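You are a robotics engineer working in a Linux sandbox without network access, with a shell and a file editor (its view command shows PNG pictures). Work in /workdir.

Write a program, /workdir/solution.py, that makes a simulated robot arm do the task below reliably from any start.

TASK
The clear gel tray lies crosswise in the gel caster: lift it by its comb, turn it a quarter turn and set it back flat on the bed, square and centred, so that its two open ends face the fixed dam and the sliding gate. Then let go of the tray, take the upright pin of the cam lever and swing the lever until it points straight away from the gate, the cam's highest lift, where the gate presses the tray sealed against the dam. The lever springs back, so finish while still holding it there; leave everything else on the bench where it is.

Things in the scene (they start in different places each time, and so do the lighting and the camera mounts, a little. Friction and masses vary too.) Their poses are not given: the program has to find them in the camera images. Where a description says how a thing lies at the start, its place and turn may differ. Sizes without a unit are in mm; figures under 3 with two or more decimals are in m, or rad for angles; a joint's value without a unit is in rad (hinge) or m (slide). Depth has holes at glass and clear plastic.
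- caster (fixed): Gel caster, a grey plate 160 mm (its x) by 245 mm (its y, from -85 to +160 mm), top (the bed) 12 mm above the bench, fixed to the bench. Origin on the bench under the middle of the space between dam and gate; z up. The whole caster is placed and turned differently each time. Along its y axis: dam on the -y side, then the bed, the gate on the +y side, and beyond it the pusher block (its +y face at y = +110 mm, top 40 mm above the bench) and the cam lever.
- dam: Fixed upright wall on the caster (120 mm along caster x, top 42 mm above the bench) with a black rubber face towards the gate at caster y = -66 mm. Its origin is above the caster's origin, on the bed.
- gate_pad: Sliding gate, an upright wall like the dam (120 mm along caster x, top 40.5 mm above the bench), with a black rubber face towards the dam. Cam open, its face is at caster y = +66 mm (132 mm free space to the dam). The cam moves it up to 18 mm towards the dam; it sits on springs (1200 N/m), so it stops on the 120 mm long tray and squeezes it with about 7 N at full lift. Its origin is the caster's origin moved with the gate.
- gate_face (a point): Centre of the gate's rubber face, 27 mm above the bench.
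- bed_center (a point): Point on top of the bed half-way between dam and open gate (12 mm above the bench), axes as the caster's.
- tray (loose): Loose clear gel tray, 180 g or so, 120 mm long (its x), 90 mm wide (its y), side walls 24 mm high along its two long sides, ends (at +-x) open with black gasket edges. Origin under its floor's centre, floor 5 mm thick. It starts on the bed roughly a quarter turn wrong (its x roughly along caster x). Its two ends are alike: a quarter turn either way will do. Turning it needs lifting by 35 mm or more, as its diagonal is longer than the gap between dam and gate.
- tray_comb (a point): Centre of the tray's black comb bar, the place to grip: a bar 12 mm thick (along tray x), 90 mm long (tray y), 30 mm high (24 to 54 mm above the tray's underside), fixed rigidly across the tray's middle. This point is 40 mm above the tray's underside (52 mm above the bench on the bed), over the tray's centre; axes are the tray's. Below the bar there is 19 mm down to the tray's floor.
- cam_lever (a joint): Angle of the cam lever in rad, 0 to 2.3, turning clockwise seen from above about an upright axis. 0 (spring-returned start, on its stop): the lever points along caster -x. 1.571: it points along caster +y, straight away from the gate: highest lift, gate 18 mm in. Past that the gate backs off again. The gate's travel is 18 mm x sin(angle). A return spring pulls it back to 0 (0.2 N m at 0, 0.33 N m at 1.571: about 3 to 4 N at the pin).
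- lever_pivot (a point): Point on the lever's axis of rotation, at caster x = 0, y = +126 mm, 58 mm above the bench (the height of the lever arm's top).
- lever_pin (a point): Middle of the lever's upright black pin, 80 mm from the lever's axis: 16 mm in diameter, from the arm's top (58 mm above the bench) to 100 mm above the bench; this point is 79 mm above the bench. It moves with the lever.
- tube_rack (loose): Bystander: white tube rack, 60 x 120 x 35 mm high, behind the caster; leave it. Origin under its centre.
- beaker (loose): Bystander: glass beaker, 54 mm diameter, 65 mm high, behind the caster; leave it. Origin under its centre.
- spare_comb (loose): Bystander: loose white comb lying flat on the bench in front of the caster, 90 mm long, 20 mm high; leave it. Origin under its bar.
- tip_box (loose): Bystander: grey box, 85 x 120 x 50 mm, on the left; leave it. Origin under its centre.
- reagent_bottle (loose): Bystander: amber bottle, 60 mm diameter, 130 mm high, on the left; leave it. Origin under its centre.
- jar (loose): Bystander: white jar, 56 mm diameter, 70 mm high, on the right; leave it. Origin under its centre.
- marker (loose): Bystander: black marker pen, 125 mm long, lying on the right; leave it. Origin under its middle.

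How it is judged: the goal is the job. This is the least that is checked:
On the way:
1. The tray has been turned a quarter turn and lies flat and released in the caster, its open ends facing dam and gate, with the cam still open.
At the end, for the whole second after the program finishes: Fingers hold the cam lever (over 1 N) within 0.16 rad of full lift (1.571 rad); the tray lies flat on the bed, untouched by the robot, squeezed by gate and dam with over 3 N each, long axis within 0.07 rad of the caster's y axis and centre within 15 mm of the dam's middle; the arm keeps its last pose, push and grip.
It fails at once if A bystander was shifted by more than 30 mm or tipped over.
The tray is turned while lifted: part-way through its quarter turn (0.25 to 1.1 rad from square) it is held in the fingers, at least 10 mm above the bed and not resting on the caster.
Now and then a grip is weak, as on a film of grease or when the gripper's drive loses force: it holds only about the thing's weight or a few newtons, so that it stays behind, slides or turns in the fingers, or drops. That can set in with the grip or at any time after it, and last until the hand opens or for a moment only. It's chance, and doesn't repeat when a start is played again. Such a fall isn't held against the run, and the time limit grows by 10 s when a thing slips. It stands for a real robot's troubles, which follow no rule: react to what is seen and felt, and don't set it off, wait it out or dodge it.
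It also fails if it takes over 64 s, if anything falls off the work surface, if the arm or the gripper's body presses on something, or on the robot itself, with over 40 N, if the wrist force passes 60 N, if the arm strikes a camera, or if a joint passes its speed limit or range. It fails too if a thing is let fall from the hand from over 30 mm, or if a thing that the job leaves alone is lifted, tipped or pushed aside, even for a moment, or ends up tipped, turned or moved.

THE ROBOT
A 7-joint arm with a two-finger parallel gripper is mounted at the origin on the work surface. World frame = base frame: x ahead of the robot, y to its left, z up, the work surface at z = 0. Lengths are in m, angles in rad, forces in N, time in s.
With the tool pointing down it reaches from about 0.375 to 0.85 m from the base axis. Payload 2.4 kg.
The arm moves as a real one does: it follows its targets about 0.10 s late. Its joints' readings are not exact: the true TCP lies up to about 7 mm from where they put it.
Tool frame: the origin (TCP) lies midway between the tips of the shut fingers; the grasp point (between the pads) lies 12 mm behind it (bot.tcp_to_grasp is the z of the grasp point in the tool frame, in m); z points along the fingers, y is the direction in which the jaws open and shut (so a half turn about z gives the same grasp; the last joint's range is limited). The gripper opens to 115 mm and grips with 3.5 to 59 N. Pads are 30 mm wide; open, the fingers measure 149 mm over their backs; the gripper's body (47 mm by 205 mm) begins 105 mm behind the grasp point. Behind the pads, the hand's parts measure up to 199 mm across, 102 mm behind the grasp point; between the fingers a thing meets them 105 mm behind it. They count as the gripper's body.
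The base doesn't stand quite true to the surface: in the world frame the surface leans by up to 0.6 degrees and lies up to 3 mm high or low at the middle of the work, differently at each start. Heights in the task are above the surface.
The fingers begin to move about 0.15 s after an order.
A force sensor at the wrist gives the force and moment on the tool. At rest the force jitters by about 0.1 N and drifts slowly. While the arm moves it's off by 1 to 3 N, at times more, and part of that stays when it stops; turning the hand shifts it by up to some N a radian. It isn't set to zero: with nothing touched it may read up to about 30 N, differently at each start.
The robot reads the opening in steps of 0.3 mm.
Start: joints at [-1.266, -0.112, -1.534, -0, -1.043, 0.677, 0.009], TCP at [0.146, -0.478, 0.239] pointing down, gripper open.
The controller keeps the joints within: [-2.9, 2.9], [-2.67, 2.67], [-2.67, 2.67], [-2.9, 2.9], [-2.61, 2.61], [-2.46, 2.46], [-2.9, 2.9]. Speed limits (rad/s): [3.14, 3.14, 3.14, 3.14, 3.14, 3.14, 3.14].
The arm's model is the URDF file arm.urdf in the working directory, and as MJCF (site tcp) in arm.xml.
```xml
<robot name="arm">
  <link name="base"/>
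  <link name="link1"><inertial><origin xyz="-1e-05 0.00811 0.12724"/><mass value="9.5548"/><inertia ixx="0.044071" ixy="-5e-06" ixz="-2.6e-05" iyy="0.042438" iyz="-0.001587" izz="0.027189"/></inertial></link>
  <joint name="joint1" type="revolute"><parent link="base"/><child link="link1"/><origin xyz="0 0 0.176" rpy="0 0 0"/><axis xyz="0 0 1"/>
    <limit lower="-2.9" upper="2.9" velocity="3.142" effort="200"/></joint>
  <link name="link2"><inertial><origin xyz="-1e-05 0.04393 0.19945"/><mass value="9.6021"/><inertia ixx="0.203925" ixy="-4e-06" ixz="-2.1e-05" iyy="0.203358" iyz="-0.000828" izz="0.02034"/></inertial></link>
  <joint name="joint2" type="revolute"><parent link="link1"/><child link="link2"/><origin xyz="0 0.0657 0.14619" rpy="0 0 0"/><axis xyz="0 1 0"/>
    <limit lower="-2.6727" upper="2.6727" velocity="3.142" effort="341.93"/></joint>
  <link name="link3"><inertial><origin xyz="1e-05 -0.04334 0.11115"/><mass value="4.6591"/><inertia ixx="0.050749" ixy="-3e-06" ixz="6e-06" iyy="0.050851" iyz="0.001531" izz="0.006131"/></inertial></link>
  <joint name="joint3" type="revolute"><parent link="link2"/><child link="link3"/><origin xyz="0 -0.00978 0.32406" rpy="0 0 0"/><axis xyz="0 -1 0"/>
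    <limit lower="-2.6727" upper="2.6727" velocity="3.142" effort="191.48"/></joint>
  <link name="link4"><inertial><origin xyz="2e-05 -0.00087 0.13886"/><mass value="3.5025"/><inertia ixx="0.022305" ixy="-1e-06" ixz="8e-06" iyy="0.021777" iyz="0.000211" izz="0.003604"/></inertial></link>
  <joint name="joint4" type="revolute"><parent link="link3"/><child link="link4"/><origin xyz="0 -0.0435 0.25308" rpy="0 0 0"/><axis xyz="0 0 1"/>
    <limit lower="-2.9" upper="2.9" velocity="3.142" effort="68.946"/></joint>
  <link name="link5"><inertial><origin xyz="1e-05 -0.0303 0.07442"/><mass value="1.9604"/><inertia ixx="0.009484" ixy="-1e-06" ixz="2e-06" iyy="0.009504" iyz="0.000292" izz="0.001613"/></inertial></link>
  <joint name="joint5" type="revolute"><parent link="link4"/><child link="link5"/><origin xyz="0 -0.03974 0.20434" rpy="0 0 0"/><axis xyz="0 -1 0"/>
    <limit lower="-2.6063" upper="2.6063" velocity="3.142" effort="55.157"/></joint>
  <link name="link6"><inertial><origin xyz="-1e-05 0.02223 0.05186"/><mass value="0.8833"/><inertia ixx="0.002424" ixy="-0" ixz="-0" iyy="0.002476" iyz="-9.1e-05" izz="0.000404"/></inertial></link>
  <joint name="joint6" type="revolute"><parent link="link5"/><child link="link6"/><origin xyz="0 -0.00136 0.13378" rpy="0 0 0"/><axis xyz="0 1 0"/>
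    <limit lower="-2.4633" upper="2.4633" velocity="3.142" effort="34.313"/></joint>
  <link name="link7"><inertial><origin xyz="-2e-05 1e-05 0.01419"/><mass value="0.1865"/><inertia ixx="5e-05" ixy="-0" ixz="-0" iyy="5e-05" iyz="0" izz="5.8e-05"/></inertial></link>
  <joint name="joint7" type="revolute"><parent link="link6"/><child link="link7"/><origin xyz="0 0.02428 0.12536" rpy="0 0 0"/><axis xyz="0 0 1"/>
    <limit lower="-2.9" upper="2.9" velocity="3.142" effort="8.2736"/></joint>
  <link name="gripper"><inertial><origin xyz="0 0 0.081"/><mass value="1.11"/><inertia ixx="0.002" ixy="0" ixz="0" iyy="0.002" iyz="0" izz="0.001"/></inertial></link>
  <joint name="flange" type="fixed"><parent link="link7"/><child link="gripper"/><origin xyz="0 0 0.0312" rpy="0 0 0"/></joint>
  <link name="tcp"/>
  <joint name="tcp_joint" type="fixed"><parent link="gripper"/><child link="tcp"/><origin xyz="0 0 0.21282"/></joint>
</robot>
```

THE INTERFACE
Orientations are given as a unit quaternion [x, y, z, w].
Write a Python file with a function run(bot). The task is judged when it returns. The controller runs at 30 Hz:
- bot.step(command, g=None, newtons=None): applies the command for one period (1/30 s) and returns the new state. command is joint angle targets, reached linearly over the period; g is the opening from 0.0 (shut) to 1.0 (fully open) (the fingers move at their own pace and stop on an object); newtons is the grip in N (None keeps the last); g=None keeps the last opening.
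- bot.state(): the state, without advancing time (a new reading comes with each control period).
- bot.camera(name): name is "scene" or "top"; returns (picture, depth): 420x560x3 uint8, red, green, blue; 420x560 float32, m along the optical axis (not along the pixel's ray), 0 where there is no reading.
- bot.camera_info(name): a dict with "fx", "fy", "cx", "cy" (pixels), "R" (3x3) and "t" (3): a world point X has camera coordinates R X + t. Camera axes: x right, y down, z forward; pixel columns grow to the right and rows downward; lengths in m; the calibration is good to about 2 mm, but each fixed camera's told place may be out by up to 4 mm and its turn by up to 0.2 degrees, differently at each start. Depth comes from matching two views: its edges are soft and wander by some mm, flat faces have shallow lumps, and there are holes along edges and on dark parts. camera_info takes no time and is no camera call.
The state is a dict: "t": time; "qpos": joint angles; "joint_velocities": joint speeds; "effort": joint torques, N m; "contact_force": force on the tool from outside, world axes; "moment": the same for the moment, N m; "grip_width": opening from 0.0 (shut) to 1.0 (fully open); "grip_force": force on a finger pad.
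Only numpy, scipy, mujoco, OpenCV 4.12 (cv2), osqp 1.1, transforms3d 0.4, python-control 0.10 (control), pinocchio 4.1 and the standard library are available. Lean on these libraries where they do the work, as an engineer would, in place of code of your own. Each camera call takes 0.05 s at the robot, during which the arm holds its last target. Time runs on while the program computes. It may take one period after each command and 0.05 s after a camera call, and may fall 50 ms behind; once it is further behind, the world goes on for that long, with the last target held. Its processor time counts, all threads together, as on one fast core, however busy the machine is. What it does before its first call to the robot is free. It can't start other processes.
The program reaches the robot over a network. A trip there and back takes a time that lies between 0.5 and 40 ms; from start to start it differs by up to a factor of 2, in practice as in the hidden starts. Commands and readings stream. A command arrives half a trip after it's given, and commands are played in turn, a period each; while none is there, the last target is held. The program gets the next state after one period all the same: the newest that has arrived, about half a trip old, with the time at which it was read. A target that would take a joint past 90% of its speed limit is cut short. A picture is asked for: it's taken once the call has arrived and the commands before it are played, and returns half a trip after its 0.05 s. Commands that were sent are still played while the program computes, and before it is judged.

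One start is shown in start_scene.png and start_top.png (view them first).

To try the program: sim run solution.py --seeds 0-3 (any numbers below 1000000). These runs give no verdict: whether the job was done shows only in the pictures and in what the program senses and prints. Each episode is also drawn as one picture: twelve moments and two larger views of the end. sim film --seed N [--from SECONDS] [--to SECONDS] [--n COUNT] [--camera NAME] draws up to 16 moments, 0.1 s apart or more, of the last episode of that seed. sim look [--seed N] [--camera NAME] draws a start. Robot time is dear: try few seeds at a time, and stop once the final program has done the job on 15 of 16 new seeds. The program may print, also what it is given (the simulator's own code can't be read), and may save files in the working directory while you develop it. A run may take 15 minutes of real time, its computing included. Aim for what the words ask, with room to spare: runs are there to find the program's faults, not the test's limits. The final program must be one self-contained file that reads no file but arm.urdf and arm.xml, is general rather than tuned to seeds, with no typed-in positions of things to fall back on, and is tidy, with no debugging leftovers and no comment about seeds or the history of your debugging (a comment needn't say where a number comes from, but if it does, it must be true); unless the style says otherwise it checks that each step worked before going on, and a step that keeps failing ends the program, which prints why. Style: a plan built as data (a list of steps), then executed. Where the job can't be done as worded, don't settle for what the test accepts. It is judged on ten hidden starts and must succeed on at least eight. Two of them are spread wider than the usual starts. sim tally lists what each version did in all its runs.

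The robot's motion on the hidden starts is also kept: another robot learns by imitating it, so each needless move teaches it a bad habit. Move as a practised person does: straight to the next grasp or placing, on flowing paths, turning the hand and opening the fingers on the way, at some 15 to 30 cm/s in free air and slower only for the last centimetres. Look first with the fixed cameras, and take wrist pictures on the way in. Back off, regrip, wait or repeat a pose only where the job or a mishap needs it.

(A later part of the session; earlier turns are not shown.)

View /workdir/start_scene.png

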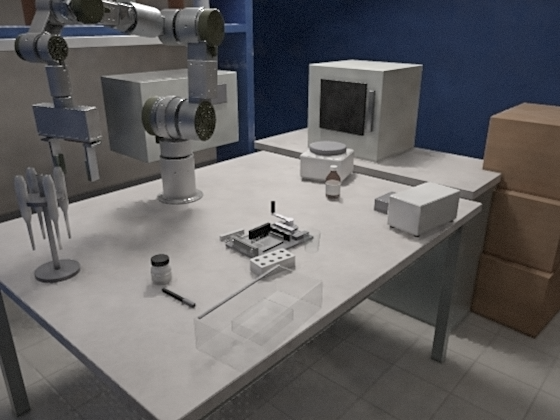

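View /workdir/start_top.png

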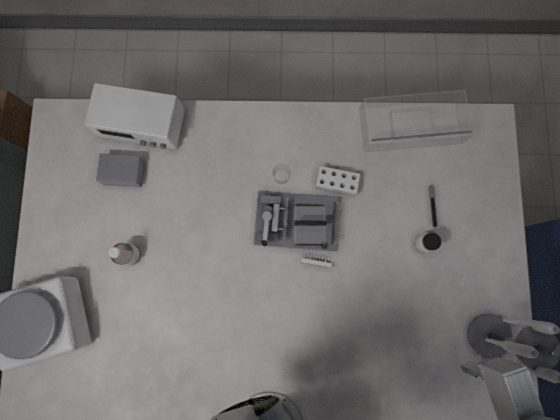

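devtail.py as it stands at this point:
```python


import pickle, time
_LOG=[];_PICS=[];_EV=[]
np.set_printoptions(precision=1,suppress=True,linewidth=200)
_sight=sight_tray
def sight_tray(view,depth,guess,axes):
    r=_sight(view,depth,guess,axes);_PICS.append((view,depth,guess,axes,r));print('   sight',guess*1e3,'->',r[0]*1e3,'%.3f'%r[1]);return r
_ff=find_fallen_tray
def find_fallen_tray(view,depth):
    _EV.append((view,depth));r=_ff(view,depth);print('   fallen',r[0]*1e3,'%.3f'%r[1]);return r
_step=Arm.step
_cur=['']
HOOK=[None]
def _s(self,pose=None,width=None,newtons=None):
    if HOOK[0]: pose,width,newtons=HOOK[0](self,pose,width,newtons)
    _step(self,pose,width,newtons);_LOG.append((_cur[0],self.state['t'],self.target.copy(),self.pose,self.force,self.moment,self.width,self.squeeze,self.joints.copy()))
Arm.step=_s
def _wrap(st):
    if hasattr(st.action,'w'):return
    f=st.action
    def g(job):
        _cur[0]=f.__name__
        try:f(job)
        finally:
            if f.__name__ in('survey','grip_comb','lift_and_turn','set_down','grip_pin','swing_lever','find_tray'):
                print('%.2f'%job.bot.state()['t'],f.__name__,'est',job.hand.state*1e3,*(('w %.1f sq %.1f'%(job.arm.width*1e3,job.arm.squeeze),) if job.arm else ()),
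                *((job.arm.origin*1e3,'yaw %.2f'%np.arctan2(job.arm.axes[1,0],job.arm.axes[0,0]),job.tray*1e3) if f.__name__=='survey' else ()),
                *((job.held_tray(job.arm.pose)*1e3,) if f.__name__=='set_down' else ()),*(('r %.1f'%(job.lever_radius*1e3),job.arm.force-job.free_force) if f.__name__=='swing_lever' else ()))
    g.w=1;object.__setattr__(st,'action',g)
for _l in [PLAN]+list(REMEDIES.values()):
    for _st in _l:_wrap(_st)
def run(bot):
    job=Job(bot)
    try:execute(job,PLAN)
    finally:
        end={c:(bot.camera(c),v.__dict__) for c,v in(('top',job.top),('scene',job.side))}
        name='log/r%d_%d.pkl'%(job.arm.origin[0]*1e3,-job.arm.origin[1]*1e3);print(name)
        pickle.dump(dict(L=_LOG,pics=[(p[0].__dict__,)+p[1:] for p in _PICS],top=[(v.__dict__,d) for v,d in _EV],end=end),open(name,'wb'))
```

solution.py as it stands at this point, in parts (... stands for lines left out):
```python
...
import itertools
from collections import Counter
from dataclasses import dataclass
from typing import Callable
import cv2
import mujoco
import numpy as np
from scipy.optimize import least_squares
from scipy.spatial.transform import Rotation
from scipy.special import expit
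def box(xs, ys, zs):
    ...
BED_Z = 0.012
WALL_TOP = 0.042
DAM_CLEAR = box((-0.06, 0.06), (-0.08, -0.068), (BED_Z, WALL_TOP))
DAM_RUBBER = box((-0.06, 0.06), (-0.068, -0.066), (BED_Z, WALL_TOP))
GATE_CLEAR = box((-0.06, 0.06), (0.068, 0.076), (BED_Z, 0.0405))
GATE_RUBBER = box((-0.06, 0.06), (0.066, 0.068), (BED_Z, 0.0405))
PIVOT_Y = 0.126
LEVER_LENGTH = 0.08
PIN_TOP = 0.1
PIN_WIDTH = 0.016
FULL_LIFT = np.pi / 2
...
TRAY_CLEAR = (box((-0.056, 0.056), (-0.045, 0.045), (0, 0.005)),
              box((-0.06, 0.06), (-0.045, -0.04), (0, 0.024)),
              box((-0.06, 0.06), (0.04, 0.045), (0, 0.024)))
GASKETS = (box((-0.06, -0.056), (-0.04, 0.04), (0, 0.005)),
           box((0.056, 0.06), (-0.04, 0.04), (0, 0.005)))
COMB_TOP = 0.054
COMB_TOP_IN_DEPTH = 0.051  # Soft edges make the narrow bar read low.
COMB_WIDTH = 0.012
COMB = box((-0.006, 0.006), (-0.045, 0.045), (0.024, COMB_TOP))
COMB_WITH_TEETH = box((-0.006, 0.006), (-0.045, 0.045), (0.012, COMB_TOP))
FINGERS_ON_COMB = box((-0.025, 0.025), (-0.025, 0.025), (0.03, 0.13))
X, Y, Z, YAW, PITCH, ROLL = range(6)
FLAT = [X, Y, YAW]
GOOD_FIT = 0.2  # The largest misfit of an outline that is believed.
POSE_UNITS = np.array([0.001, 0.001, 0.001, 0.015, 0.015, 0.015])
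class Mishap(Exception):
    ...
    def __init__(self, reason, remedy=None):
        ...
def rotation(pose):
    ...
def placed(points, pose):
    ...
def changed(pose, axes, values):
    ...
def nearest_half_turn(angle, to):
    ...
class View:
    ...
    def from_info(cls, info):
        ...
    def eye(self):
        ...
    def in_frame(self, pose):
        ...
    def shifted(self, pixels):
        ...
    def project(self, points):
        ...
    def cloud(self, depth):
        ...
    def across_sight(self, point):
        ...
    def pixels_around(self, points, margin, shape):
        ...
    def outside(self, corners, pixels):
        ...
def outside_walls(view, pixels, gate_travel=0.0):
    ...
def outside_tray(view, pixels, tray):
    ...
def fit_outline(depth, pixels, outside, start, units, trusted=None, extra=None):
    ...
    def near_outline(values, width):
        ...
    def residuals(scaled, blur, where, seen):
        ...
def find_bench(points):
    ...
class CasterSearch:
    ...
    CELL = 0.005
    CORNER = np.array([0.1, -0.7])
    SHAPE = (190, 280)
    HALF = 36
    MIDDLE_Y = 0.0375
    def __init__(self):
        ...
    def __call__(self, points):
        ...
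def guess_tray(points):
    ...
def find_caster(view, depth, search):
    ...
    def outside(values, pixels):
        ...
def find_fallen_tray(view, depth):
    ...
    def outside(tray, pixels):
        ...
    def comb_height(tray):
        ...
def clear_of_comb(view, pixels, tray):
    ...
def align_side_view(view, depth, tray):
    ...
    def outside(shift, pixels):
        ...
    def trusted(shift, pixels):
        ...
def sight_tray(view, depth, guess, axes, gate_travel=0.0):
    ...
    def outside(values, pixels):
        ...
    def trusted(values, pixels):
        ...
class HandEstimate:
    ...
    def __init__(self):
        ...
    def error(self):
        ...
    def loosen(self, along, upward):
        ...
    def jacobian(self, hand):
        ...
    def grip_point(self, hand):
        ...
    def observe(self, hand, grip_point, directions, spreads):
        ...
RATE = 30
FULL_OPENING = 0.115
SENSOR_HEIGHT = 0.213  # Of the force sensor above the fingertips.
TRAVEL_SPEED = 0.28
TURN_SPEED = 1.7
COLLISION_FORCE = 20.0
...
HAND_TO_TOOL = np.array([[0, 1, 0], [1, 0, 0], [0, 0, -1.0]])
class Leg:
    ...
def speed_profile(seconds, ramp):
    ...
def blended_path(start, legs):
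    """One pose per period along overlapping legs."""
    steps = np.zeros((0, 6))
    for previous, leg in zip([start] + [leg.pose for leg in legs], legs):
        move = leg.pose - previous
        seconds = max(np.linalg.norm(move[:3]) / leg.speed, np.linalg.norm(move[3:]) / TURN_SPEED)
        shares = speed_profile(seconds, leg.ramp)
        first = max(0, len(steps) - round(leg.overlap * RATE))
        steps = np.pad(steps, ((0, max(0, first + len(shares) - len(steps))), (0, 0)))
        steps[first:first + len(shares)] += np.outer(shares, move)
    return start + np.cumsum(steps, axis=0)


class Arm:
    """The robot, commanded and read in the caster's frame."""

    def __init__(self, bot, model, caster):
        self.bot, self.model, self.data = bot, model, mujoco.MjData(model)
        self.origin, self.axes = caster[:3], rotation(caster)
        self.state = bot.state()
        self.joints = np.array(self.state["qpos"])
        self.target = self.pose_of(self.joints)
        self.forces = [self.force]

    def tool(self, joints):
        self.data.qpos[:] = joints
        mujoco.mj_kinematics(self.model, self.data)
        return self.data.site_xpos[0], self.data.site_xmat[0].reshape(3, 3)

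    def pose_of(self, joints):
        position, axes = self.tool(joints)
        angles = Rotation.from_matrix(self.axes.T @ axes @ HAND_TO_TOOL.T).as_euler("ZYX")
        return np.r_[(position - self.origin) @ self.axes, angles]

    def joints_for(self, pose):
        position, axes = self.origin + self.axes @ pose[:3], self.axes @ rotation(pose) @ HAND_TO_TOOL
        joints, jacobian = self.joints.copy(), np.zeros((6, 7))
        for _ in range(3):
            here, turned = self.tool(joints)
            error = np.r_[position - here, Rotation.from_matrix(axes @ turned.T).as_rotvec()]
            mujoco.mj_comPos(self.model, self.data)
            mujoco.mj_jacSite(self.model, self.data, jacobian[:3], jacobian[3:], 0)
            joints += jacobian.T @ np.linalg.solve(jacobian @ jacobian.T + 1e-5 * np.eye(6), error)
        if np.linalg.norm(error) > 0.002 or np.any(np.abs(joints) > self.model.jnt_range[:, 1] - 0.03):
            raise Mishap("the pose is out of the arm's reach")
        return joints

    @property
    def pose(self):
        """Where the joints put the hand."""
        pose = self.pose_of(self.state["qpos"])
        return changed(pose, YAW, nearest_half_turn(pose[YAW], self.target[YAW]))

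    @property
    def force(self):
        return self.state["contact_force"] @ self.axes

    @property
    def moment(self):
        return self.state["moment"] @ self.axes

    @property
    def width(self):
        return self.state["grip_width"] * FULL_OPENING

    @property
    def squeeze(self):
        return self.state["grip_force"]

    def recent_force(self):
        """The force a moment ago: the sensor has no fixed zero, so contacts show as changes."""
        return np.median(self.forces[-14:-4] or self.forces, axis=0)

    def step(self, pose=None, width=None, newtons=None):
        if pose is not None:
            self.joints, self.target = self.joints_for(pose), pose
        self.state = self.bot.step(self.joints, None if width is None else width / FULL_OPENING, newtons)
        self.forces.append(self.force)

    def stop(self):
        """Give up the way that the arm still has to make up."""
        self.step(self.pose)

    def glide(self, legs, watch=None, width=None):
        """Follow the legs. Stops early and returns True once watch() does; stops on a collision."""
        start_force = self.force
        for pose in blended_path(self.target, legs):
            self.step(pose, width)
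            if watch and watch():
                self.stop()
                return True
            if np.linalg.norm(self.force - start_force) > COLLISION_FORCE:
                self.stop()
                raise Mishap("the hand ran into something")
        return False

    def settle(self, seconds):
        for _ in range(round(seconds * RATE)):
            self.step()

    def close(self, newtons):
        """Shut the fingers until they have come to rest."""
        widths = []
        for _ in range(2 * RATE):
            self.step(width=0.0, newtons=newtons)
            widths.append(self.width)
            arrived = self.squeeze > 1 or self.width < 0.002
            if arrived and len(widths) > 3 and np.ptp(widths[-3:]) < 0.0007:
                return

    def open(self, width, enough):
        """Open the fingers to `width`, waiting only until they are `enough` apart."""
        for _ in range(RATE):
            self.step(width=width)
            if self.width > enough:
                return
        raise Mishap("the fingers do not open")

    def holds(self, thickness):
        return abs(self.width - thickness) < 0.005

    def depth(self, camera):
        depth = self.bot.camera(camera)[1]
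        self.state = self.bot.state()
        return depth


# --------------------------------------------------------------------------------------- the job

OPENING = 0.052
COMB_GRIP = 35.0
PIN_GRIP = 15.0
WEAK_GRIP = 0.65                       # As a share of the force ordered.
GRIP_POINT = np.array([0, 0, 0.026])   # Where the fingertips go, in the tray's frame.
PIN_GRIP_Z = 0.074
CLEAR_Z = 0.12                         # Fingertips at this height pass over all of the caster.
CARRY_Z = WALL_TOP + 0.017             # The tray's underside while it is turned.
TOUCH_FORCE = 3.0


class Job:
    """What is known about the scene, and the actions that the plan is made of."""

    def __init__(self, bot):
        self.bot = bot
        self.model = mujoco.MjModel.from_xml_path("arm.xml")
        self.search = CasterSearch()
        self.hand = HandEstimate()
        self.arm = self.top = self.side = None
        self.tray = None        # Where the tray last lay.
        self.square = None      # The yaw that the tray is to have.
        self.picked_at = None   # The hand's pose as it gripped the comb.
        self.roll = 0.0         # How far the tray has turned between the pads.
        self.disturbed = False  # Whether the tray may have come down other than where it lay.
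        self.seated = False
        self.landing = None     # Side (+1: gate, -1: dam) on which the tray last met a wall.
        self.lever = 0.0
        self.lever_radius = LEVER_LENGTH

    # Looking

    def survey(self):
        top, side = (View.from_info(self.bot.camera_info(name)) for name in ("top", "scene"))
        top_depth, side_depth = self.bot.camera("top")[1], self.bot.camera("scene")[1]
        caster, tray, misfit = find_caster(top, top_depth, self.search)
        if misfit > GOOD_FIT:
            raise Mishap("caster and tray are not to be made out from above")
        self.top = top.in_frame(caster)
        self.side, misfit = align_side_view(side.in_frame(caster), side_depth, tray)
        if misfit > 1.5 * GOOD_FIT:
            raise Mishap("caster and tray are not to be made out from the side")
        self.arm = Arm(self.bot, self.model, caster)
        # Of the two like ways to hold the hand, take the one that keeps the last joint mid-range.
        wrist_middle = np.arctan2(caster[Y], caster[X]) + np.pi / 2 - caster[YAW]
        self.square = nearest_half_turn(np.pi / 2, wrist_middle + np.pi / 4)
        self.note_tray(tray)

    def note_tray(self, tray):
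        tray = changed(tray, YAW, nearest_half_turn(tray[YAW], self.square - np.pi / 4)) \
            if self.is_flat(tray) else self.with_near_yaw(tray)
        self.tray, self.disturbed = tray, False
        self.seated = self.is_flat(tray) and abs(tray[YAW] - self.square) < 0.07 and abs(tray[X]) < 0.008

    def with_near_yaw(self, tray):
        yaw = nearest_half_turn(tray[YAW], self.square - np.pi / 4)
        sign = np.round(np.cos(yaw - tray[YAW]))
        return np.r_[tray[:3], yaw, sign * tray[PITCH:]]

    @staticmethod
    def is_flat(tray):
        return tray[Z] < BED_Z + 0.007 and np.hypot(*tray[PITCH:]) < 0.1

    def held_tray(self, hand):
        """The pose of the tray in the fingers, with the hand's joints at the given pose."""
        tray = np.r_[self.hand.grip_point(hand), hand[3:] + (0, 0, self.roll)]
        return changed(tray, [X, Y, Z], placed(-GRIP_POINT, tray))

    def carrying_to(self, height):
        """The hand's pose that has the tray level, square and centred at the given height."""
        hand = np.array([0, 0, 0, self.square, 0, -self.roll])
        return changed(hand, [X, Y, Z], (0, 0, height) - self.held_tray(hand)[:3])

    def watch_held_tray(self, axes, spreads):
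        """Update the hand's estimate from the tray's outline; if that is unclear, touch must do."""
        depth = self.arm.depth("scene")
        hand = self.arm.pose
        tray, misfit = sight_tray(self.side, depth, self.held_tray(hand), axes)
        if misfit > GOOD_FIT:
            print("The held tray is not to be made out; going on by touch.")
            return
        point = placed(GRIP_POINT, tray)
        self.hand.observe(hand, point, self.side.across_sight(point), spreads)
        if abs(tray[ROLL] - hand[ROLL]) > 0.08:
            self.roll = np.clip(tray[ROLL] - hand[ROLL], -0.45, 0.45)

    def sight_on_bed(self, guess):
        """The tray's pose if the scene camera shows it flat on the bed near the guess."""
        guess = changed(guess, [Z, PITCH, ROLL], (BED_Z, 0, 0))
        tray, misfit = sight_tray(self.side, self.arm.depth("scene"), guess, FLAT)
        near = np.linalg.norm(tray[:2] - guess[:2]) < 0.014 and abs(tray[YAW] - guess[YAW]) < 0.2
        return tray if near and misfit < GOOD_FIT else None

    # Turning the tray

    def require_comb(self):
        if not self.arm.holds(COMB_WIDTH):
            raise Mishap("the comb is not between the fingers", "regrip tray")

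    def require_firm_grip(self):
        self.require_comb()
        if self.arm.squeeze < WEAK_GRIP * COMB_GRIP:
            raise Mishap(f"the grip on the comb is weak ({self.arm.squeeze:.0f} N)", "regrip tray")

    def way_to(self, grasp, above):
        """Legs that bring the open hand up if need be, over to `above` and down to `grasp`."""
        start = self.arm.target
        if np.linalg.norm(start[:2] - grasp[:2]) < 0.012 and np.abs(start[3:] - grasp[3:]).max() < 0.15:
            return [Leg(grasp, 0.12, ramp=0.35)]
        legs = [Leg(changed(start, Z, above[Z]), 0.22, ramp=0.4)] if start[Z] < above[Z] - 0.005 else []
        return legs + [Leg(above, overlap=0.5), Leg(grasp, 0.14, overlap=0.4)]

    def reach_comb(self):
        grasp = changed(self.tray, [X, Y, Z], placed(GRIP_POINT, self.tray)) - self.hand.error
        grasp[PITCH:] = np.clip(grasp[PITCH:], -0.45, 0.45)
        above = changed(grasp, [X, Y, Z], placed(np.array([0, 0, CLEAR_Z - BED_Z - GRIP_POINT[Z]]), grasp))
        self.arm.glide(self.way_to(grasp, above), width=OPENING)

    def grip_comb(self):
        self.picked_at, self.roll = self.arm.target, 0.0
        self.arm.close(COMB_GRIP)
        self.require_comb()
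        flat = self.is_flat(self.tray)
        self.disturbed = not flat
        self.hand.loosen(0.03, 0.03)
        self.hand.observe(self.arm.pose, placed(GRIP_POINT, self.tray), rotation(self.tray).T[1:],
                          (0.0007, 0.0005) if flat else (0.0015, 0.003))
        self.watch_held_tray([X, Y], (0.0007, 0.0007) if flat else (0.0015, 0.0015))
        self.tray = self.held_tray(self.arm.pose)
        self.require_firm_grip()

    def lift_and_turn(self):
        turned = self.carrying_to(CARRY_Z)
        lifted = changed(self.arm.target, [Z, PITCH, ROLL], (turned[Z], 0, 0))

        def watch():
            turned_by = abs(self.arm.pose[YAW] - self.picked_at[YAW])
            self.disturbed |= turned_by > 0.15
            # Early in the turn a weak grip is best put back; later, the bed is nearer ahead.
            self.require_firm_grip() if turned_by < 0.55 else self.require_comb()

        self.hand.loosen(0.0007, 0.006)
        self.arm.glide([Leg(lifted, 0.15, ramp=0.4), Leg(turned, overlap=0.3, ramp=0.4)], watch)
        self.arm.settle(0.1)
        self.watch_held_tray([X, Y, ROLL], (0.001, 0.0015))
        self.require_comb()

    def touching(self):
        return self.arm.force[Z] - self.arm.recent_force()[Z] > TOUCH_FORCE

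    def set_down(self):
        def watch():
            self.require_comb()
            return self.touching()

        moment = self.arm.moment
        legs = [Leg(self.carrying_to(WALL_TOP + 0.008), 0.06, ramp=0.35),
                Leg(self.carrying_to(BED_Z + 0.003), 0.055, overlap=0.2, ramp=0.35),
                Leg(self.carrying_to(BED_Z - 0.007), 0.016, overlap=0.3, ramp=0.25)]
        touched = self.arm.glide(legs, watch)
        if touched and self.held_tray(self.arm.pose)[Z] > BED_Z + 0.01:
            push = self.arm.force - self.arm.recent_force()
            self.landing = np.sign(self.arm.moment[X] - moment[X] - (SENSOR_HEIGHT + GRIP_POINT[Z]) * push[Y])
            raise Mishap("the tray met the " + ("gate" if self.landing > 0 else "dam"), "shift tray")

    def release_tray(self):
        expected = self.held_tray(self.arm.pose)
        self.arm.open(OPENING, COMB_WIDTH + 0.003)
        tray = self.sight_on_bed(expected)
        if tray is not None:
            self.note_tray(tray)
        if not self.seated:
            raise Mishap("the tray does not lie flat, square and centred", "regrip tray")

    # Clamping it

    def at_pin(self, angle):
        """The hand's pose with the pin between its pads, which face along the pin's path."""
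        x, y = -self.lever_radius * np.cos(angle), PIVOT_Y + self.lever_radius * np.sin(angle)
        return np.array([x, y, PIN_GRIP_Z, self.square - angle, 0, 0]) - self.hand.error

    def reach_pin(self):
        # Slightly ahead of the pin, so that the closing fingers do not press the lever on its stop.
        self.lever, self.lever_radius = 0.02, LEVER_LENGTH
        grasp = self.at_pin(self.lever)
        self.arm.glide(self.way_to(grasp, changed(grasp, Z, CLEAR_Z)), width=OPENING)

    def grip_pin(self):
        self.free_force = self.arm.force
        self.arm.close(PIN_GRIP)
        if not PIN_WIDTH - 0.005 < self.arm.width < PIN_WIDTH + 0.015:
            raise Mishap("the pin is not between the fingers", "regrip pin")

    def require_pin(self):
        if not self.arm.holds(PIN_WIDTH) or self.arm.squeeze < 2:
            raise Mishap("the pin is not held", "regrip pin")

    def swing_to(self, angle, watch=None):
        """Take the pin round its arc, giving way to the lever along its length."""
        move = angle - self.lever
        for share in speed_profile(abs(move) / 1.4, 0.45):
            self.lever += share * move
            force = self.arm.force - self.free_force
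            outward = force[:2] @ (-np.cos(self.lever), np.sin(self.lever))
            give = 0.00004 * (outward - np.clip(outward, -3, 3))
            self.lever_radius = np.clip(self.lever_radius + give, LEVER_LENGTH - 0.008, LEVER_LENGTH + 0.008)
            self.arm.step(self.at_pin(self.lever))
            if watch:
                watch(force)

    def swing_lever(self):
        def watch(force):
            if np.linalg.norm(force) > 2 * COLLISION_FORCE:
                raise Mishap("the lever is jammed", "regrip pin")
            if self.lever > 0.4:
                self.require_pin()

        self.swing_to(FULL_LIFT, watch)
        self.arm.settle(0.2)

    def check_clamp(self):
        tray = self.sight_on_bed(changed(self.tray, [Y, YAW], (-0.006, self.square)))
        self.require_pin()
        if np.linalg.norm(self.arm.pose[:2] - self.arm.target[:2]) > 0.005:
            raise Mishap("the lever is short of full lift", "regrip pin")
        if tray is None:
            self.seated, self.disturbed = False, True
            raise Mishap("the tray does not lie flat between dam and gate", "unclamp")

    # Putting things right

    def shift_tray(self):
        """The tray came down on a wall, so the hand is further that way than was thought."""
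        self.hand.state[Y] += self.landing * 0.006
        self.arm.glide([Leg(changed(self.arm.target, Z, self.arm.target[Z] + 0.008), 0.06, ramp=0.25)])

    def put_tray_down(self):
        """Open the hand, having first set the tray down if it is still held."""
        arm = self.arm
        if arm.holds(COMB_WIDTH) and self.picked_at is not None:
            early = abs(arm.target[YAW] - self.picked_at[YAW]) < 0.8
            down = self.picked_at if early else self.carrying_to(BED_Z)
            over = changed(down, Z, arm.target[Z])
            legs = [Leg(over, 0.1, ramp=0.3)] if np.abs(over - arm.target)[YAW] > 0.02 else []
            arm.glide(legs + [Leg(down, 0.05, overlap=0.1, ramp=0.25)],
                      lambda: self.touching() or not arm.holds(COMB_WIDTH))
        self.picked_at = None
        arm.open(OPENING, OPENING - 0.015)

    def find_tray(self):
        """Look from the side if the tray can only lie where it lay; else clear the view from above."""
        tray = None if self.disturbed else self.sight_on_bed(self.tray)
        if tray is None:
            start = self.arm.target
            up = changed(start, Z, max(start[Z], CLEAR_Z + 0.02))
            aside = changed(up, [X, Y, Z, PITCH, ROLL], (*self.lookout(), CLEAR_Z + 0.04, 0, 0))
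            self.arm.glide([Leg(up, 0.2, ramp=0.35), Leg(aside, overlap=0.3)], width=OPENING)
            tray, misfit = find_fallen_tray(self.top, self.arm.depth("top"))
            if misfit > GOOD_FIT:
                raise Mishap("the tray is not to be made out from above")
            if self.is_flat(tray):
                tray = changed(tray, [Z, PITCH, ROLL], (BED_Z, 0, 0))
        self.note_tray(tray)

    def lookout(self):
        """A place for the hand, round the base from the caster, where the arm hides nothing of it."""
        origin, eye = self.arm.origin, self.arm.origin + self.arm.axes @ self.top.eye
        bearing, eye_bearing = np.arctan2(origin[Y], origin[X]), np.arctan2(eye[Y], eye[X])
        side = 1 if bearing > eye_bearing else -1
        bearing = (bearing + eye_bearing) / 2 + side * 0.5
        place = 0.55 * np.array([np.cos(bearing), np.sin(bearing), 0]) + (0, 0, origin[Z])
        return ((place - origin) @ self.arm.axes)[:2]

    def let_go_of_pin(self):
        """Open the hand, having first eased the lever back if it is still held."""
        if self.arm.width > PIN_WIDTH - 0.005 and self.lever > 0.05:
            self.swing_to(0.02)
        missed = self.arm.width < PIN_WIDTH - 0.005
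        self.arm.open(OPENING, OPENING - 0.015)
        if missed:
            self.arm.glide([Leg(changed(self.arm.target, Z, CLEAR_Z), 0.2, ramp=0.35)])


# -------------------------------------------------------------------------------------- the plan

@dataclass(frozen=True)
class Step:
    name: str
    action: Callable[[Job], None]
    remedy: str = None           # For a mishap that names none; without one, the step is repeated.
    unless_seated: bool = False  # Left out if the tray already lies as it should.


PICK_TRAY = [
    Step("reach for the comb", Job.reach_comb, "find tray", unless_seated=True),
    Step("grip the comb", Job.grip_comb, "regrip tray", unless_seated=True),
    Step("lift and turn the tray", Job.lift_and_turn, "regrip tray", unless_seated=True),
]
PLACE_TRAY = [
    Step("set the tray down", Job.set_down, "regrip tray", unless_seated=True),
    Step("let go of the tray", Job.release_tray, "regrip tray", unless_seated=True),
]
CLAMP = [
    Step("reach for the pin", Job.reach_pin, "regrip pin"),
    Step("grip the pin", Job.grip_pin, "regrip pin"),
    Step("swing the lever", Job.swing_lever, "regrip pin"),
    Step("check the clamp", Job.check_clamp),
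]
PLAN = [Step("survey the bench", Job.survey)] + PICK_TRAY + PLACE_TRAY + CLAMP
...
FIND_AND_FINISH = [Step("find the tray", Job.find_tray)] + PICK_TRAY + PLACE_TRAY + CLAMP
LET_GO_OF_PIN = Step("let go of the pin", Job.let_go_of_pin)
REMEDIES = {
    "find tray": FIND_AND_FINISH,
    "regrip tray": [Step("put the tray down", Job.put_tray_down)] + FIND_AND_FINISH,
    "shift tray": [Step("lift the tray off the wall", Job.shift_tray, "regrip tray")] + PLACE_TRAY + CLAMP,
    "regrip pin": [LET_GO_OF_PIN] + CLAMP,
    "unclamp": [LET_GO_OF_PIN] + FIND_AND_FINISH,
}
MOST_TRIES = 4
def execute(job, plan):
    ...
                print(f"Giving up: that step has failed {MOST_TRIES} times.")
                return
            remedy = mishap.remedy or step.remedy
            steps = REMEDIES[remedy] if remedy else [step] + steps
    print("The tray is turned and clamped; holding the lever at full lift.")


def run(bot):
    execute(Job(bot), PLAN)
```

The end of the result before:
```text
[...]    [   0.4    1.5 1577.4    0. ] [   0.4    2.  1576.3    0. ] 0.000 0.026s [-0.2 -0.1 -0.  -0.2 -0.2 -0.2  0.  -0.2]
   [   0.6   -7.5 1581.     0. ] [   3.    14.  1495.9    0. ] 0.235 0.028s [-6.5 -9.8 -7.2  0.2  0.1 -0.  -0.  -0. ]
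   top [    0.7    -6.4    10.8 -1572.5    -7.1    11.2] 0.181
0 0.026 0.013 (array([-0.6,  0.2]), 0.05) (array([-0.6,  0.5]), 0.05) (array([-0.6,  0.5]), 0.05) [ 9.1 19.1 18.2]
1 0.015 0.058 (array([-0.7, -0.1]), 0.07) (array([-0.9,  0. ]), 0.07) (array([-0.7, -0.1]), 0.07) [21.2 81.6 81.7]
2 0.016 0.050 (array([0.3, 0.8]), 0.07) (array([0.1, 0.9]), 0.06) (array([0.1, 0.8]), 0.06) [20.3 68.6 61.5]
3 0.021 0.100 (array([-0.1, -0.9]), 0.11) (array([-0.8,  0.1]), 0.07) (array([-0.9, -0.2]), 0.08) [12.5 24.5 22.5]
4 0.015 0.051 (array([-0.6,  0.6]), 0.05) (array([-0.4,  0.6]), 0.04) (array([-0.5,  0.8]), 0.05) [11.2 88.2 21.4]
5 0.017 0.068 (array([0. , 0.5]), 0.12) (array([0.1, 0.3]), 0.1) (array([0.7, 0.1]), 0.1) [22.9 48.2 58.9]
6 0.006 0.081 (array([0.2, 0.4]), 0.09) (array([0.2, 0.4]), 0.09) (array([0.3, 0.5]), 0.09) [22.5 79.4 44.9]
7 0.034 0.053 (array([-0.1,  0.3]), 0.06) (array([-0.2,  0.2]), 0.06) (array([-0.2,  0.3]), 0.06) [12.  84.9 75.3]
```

```bash
cd /workdir; python - <<'E'
s=open('part2.py').read()
def rep(a,b):
    global s
    assert a in s,a
    s=s.replace(a,b)
rep('''    def sight_on_bed(self, guess):''','''    def sight_on_bed(self, guess, axes, gate_travel=0.0):''')
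rep('''guess, FLAT)
        near''','''guess, axes, gate_travel)
        near''')
rep('''        expected = self.held_tray(self.arm.pose)
''','''        expected, self.picked_at = self.held_tray(self.arm.pose), None
''')
rep("self.sight_on_bed(expected)","self.sight_on_bed(expected, [X, YAW])")
rep("self.sight_on_bed(self.tray)","self.sight_on_bed(self.tray, FLAT)")
rep("self.sight_on_bed(changed(self.tray, [Y, YAW], (-0.006, self.square)))","self.sight_on_bed(changed(self.tray, [Y, YAW], (-FREE_PLAY / 2, self.square)), [X], FREE_PLAY)")
rep('''        self.lever = 0.0
        self.lever_radius = LEVER_LENGTH
''','''        self.lever = 0.0        # The angle that the hand is sent to.
        self.give = np.zeros(2)  # How far the hand has yielded to the pin: outward, upward.
        self.free_force = None  # The force reading before the pin was gripped.
''')
rep('''        x, y = -self.lever_radius * np.cos(angle), PIVOT_Y + self.lever_radius * np.sin(angle)
        return np.array([x, y, PIN_GRIP_Z, self.square - angle, 0, 0]) - self.hand.error
''','''        radius, height = self.give + (LEVER_LENGTH, PIN_GRIP_Z)
        x, y = -radius * np.cos(angle), PIVOT_Y + radius * np.sin(angle)
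        return np.array([x, y, height, self.square - angle, 0, 0]) - self.hand.error
''')
rep("self.lever, self.lever_radius = 0.02, LEVER_LENGTH","self.lever, self.give = 0.02, np.zeros(2)")
rep("giving way to the lever along its length.","yielding in the directions in which it cannot move.")
rep('''            outward = force[:2] @ (-np.cos(self.lever), np.sin(self.lever))
            give = 0.00004 * (outward - np.clip(outward, -3, 3))
            self.lever_radius = np.clip(self.lever_radius + give, LEVER_LENGTH - 0.008, LEVER_LENGTH + 0.008)
''','''            bind = np.array([force[:2] @ (-np.cos(self.lever), np.sin(self.lever)), force[Z]])
            self.give += (0.00004, 0.000015) * (bind - np.clip(bind, -3, 3))
            self.give = np.clip(self.give, (-0.008, -0.003), (0.008, 0.003))
''')
rep("PIN_GRIP = 15.0","PIN_GRIP = 12.0")
rep('''        if arm.holds(COMB_WIDTH) and self.picked_at is not None:
''','''        if arm.holds(COMB_WIDTH) and self.picked_at is not None and arm.target[Z] > self.picked_at[Z] + 0.001:
''')
rep("Leg(lifted, 0.15, ramp=0.4), Leg(turned, overlap=0.3, ramp=0.4)","Leg(lifted, 0.14), Leg(turned, overlap=0.33, ramp=0.4)")
open('part2.py','w').write(s)
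s=open('part1.py').read()
rep("PIVOT_Y =","FREE_PLAY = 0.012  # The gap between dam and open gate, less the tray's length.\nPIVOT_Y =")
open('part1.py','w').write(s)
s=open('devtail.py').read()
rep("def sight_tray(view,depth,guess,axes):\n    r=_sight(view,depth,guess,axes);","def sight_tray(view,depth,guess,axes,gt=0.):\n    r=_sight(view,depth,guess,axes,gt);")
rep("'r %.1f'%(job.lever_radius*1e3)","job.give*1e3")
rep("def run(bot):\n    job=Job(bot)","JOB=[0]\ndef run(bot):\n    job=JOB[0]=Job(bot)")
open('devtail.py','w').write(s)
E
cat > inj.py <<'E'
_st={}
def _hook(arm,pose,width,newtons):
    job=JOB[0];t=arm.state['t']
    if 'drop' in MODE and 'drop' not in _st and _cur[0]=='lift_and_turn' and arm.pose[YAW]>MODE['drop']:_st['drop']=t
    if 'drop' in _st and t-_st['drop']<.3:width=.02
    if 'wall' in MODE and 'wall' not in _st and _cur[0]=='lift_and_turn' and arm.pose[YAW]>1.5:
        _st['wall']=1;o=job.watch_held_tray
        def w(*a):o(*a);job.hand.state[Y]+=MODE['wall'];job.watch_held_tray=o
        job.watch_held_tray=w
    if 'pin' in MODE and 'pin' not in _st and _cur[0]=='swing_lever' and job.lever>.7:_st['pin']=t;width=.03
    return pose,width,newtons
HOOK[0]=_hook
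E
cat > mk.sh <<'E'
cat part1.py part2.py > solution.py; cat solution.py devtail.py > dev.py
[ -n "$1" ] && { cat dev.py; echo "MODE=$1"; cat inj.py; } > devi.py; true
E
sh mk.sh "dict(drop=.55,pin=1)"; sim run devi.py --seeds 3-4;  sh mk.sh "dict(wall=.01)"; sim run devi.py --seeds 5;sh mk.sh "dict(wall=-.01)"; sim run devi.py --seeds 6
```

```text
seed 3: ran (26.88 s, 0.56 s of it while the program computed)
  peaks (forces smoothed over 0.04 s; joint_speed as a share of its limit): {'wrist_N': 15.68, 'joint_speed': 0.54}
  printed:
    0.46 survey est [0. 0. 0. 0.] w 114.9 sq 0.0 [ 587.7 -124.2    2.5] yaw 0.06 [ -10.4   -1.    12.  -118.7    0.     0. ]
       sight [  -9.3   -1.1   12.  -118.6   -2.3   -0.3] -> [ -12.9   -0.6   12.  -118.6   -2.3   -0.3] 0.060
    4.28 grip_comb est [-3.5  0.4  0.1 -0.4] w 11.8 sq 35.0
    5.71 lift_and_turn est [-3.5  0.4  0.1 -0.4] w 17.4 sq 0.0
    Could not lift and turn the tray: the comb is not between the fingers.
       fallen [  -2.7    1.3   43.2 1031.9   10.8  -18.3] 0.028
    8.07 find_tray est [-3.5  0.4  0.1 -0.4] w 52.1 sq 0.0
       sight [  -2.7    1.3   43.2 1031.8   10.8  -19.3] -> [   2.8   -0.2   43.2 1031.8   10.8  -19.3] 0.089
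    10.75 grip_comb est [-3.1  3.7 -1.1 -2.2] w 11.8 sq 35.0
       sight [   0.2    1.    58.5 1572.2    1.1   -0.3] -> [   0.3   -0.3   58.5 1572.2    1.1   23.1] 0.040
    11.87 lift_and_turn est [-3.1  3.5 -0.9 -2.8] w 11.8 sq 35.0
    13.13 set_down est [-3.1  3.5 -0.9 -2.8] w 11.8 sq 35.0 [  -0.5    0.    12.7 1570.8   -0.4    1.3]
       sight [  -0.5    0.    12.  1570.8    0.     0. ] -> [   0.5    0.    12.  1585.5    0.     0. ] 0.090
    15.65 grip_pin est [-3.1  3.5 -0.9 -2.8] w 15.6 sq 12.0
    16.55 swing_lever est [-3.1  3.5 -0.9 -2.8] w 18.4 sq 1.8 [0. 2.] [-0.5 -3.3  4.2]
    Could not swing the lever: the pin is not held.
    18.92 grip_pin est [-3.1  3.5 -0.9 -2.8] w 15.6 sq 12.0
    20.65 swing_lever est [-3.1  3.5 -0.9 -2.8] w 15.6 sq 12.0 [0.9 3. ] [-5.7  4.6 11.2]
       sight [   0.5   -6.    12.  1570.8    0.     0. ] -> [   1.1   -6.    12.  1570.8    0.     0. ] 0.069
    Could not check the clamp: the lever is short of full lift.
    23.59 grip_pin est [-3.1  3.5 -0.9 -2.8] w 15.6 sq 12.0
    25.32 swing_lever est [-3.1  3.5 -0.9 -2.8] w 15.6 sq 12.0 [2.8 1.7] [-5.6  4.7  4.7]
       sight [   0.5   -6.    12.  1570.8    0.     0. ] -> [   0.7   -6.    12.  1570.8    0.     0. ] 0.056
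    The tray is turned and clamped; holding the lever at full lift.
    log/r587_124.pkl
seed 4: ran (24.74 s, 0.55 s of it while the program computed)
  peaks (forces smoothed over 0.04 s; joint_speed as a share of its limit): {'wrist_N': 14.91, 'joint_speed': 0.55}
  printed:
    0.44 survey est [0. 0. 0. 0.] w 114.9 sq 0.0 [ 599.7 -203.5    5.5] yaw -0.24 [   2.5   -1.3   12.  -116.6    0.     0. ]
       sight [   3.3   -1.4   12.1 -116.4   -1.6   -0.1] -> [  -4.2   -0.4   12.1 -116.4   -1.6   -0.1] 0.079
    4.16 grip_comb est [-7.   0.8 -0.  -0.3] w 11.8 sq 35.0
    4.76 lift_and_turn est [-7.   0.8 -0.  -0.3] w 11.8 sq 18.4
    Could not lift and turn the tray: the grip on the comb is weak (18 N).
       sight [  -3.7   -0.6   12.  -116.4    0.     0. ] -> [  -0.9    8.7   12.  -226.7    0.     0. ] 0.076
    5.34 find_tray est [-7.   0.8 -0.  -0.3] w 47.5 sq 0.0
       sight [  -0.7    8.7   12.1 -226.5   -0.1   -0.3] -> [  -1.8    8.8   12.1 -226.5   -0.1   -0.3] 0.066
    6.69 grip_comb est [-7.3  2.  -1.2  0.7] w 11.8 sq 34.9
    8.16 lift_and_turn est [-7.3  2.  -1.2  0.7] w 17.4 sq 0.0
    Could not lift and turn the tray: the comb is not between the fingers.
       fallen [   9.5   11.7   23.8 1009.  -177.7  104.2] 0.048
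    10.46 find_tray est [-7.3  2.  -1.2  0.7] w 52.1 sq 0.0
       sight [   9.6   11.7   23.7 1009.  -178.   103.4] -> [   4.1   20.2   23.7 1009.  -178.   103.4] 0.053
    13.11 grip_comb est [-6.4  7.4 -1.1  3.2] w 11.8 sq 34.9
       sight [  -0.3    4.8   56.1 1574.3   -2.8    2.9] -> [  -1.7    6.6   56.1 1574.3   -2.8   20.4] 0.040
    14.32 lift_and_turn est [-6.4  8.1 -1.8  4.1] w 11.8 sq 34.9
    15.62 set_down est [-6.4  8.1 -1.8  4.1] w 11.8 sq 35.0 [  -0.5    0.2   12.6 1570.6   -0.2    1.3]
       sight [  -0.5    0.2   12.  1570.6    0.     0. ] -> [  -0.6    0.2   12.  1559.9    0.     0. ] 0.071
    18.18 grip_pin est [-6.4  8.1 -1.8  4.1] w 15.6 sq 12.0
    19.07 swing_lever est [-6.4  8.1 -1.8  4.1] w 18.4 sq 1.8 [0.  2.3] [-1.8 -3.6  4. ]
    Could not swing the lever: the pin is not held.
    21.44 grip_pin est [-6.4  8.1 -1.8  4.1] w 15.6 sq 12.0
    23.18 swing_lever est [-6.4  8.1 -1.8  4.1] w 15.6 sq 12.0 [2.5 3. ] [-6.2  3.5  9.6]
       sight [  -0.6   -6.    12.  1570.8    0.     0. ] -> [  -0.1   -6.    12.  1570.8    0.     0. ] 0.000
    The tray is turned and clamped; holding the lever at full lift.
    log/r599_203.pkl
seed 3 drawn, picture: /workdir/pics/film_16_3.png
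seed 4 drawn, picture: /workdir/pics/film_16_4.png
2 run
seed 5: ran (19.74 s, 0.31 s of it while the program computed)
  peaks (forces smoothed over 0.04 s; joint_speed as a share of its limit): {'wrist_N': 15.59, 'joint_speed': 0.53}
  printed:
    0.45 survey est [0. 0. 0. 0.] w 114.9 sq 0.0 [691.4 -85.   -2.3] yaw -0.12 [ -10.1   -1.2   12.  -163.9    0.     0. ]
       sight [  -9.5   -1.3   12.1 -163.9   -1.3    0.2] -> [ -14.6   -0.8   12.1 -163.9   -1.3    0.2] 0.051
    4.63 grip_comb est [-5.1  0.8 -0.3 -0.4] w 11.8 sq 35.0
       sight [   0.2   -0.    62.2 1569.4    0.3   -2.8] -> [   3.9    1.6   62.2 1569.4    0.3   -9.4] 0.025
    6.65 lift_and_turn est [-4.7 13.2 -2.7 -0.9] w 11.8 sq 35.0
    7.48 set_down est [-4.7 13.2 -2.7 -0.9] w 11.8 sq 35.1 [   0.6    0.6   40.4 1571.2   -0.3   -0.9]
    Could not set the tray down: the tray met the dam.
    9.25 set_down est [-4.7  7.2 -2.7 -0.9] w 11.8 sq 35.0 [   1.1   -0.2   11.5 1571.     0.3   -2.2]
       sight [   1.1   -0.2   12.  1571.     0.     0. ] -> [   1.1   -0.2   12.  1580.3    0.     0. ] 0.092
    11.77 grip_pin est [-4.7  7.2 -2.7 -0.9] w 15.6 sq 12.0
    13.50 swing_lever est [-4.7  7.2 -2.7 -0.9] w 15.6 sq 12.0 [2.1 3. ] [-5.4  2.6 10.9]
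       sight [   1.1   -6.    12.  1570.8    0.     0. ] -> [   1.9   -6.    12.  1570.8    0.     0. ] 0.057
    Could not check the clamp: the lever is short of full lift.
    16.45 grip_pin est [-4.7  7.2 -2.7 -0.9] w 15.6 sq 12.0
    18.18 swing_lever est [-4.7  7.2 -2.7 -0.9] w 16.0 sq 12.0 [5.  1.4] [-5.6  4.5  4. ]
       sight [   1.1   -6.    12.  1570.8    0.     0. ] -> [   1.9   -6.    12.  1570.8    0.     0. ] 0.057
    The tray is turned and clamped; holding the lever at full lift.
    log/r691_84.pkl
seed 5 drawn, picture: /workdir/pics/film_17_5.png
1 run
seed 6: ran (15.01 s, 0.28 s of it while the program computed)
  peaks (forces smoothed over 0.04 s; joint_speed as a share of its limit): {'wrist_N': 15.31, 'joint_speed': 0.54}
  printed:
    0.44 survey est [0. 0. 0. 0.] w 114.9 sq 0.0 [671.3 -56.7   4.2] yaw -0.06 [ 12.    1.1  12.  -63.7   0.    0. ]
       sight [ 12.7   1.   12.  -63.6  -1.4   0. ] -> [  6.6   2.3  12.  -63.6  -1.4   0. ] 0.106
    4.70 grip_comb est [-5.5  0.4  0.  -0.3] w 11.8 sq 35.0
       sight [   1.6    1.6   61.6 1571.6   -0.    -2.4] -> [   5.9    6.3   61.6 1571.6   -0.    -3.8] 0.025
    6.66 lift_and_turn est [-5.2 -5.5 -4.2 -0.1] w 11.8 sq 35.0
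    7.53 set_down est [-5.2 -5.5 -4.2 -0.1] w 12.1 sq 36.1 [   1.6   -0.4   38.5 1570.1   -0.2   -5. ]
    Could not set the tray down: the tray met the gate.
    9.16 set_down est [-5.2  0.5 -4.2 -0.1] w 11.8 sq 34.9 [  -0.3   -0.1   12.6 1570.8    0.4    0.8]
       sight [  -0.3   -0.1   12.  1570.8    0.     0. ] -> [   0.9   -0.1   12.  1564.3    0.     0. ] 0.050
    11.68 grip_pin est [-5.2  0.5 -4.2 -0.1] w 15.6 sq 12.0
    13.42 swing_lever est [-5.2  0.5 -4.2 -0.1] w 15.6 sq 12.1 [-1.3  3. ] [-1.4 -8.3 11.3]
       sight [   0.9   -6.    12.  1570.8    0.     0. ] -> [   0.3   -6.    12.  1570.8    0.     0. ] 0.040
    The tray is turned and clamped; holding the lever at full lift.
    log/r671_56.pkl
seed 6 drawn, picture: /workdir/pics/film_18_6.png
1 run
```

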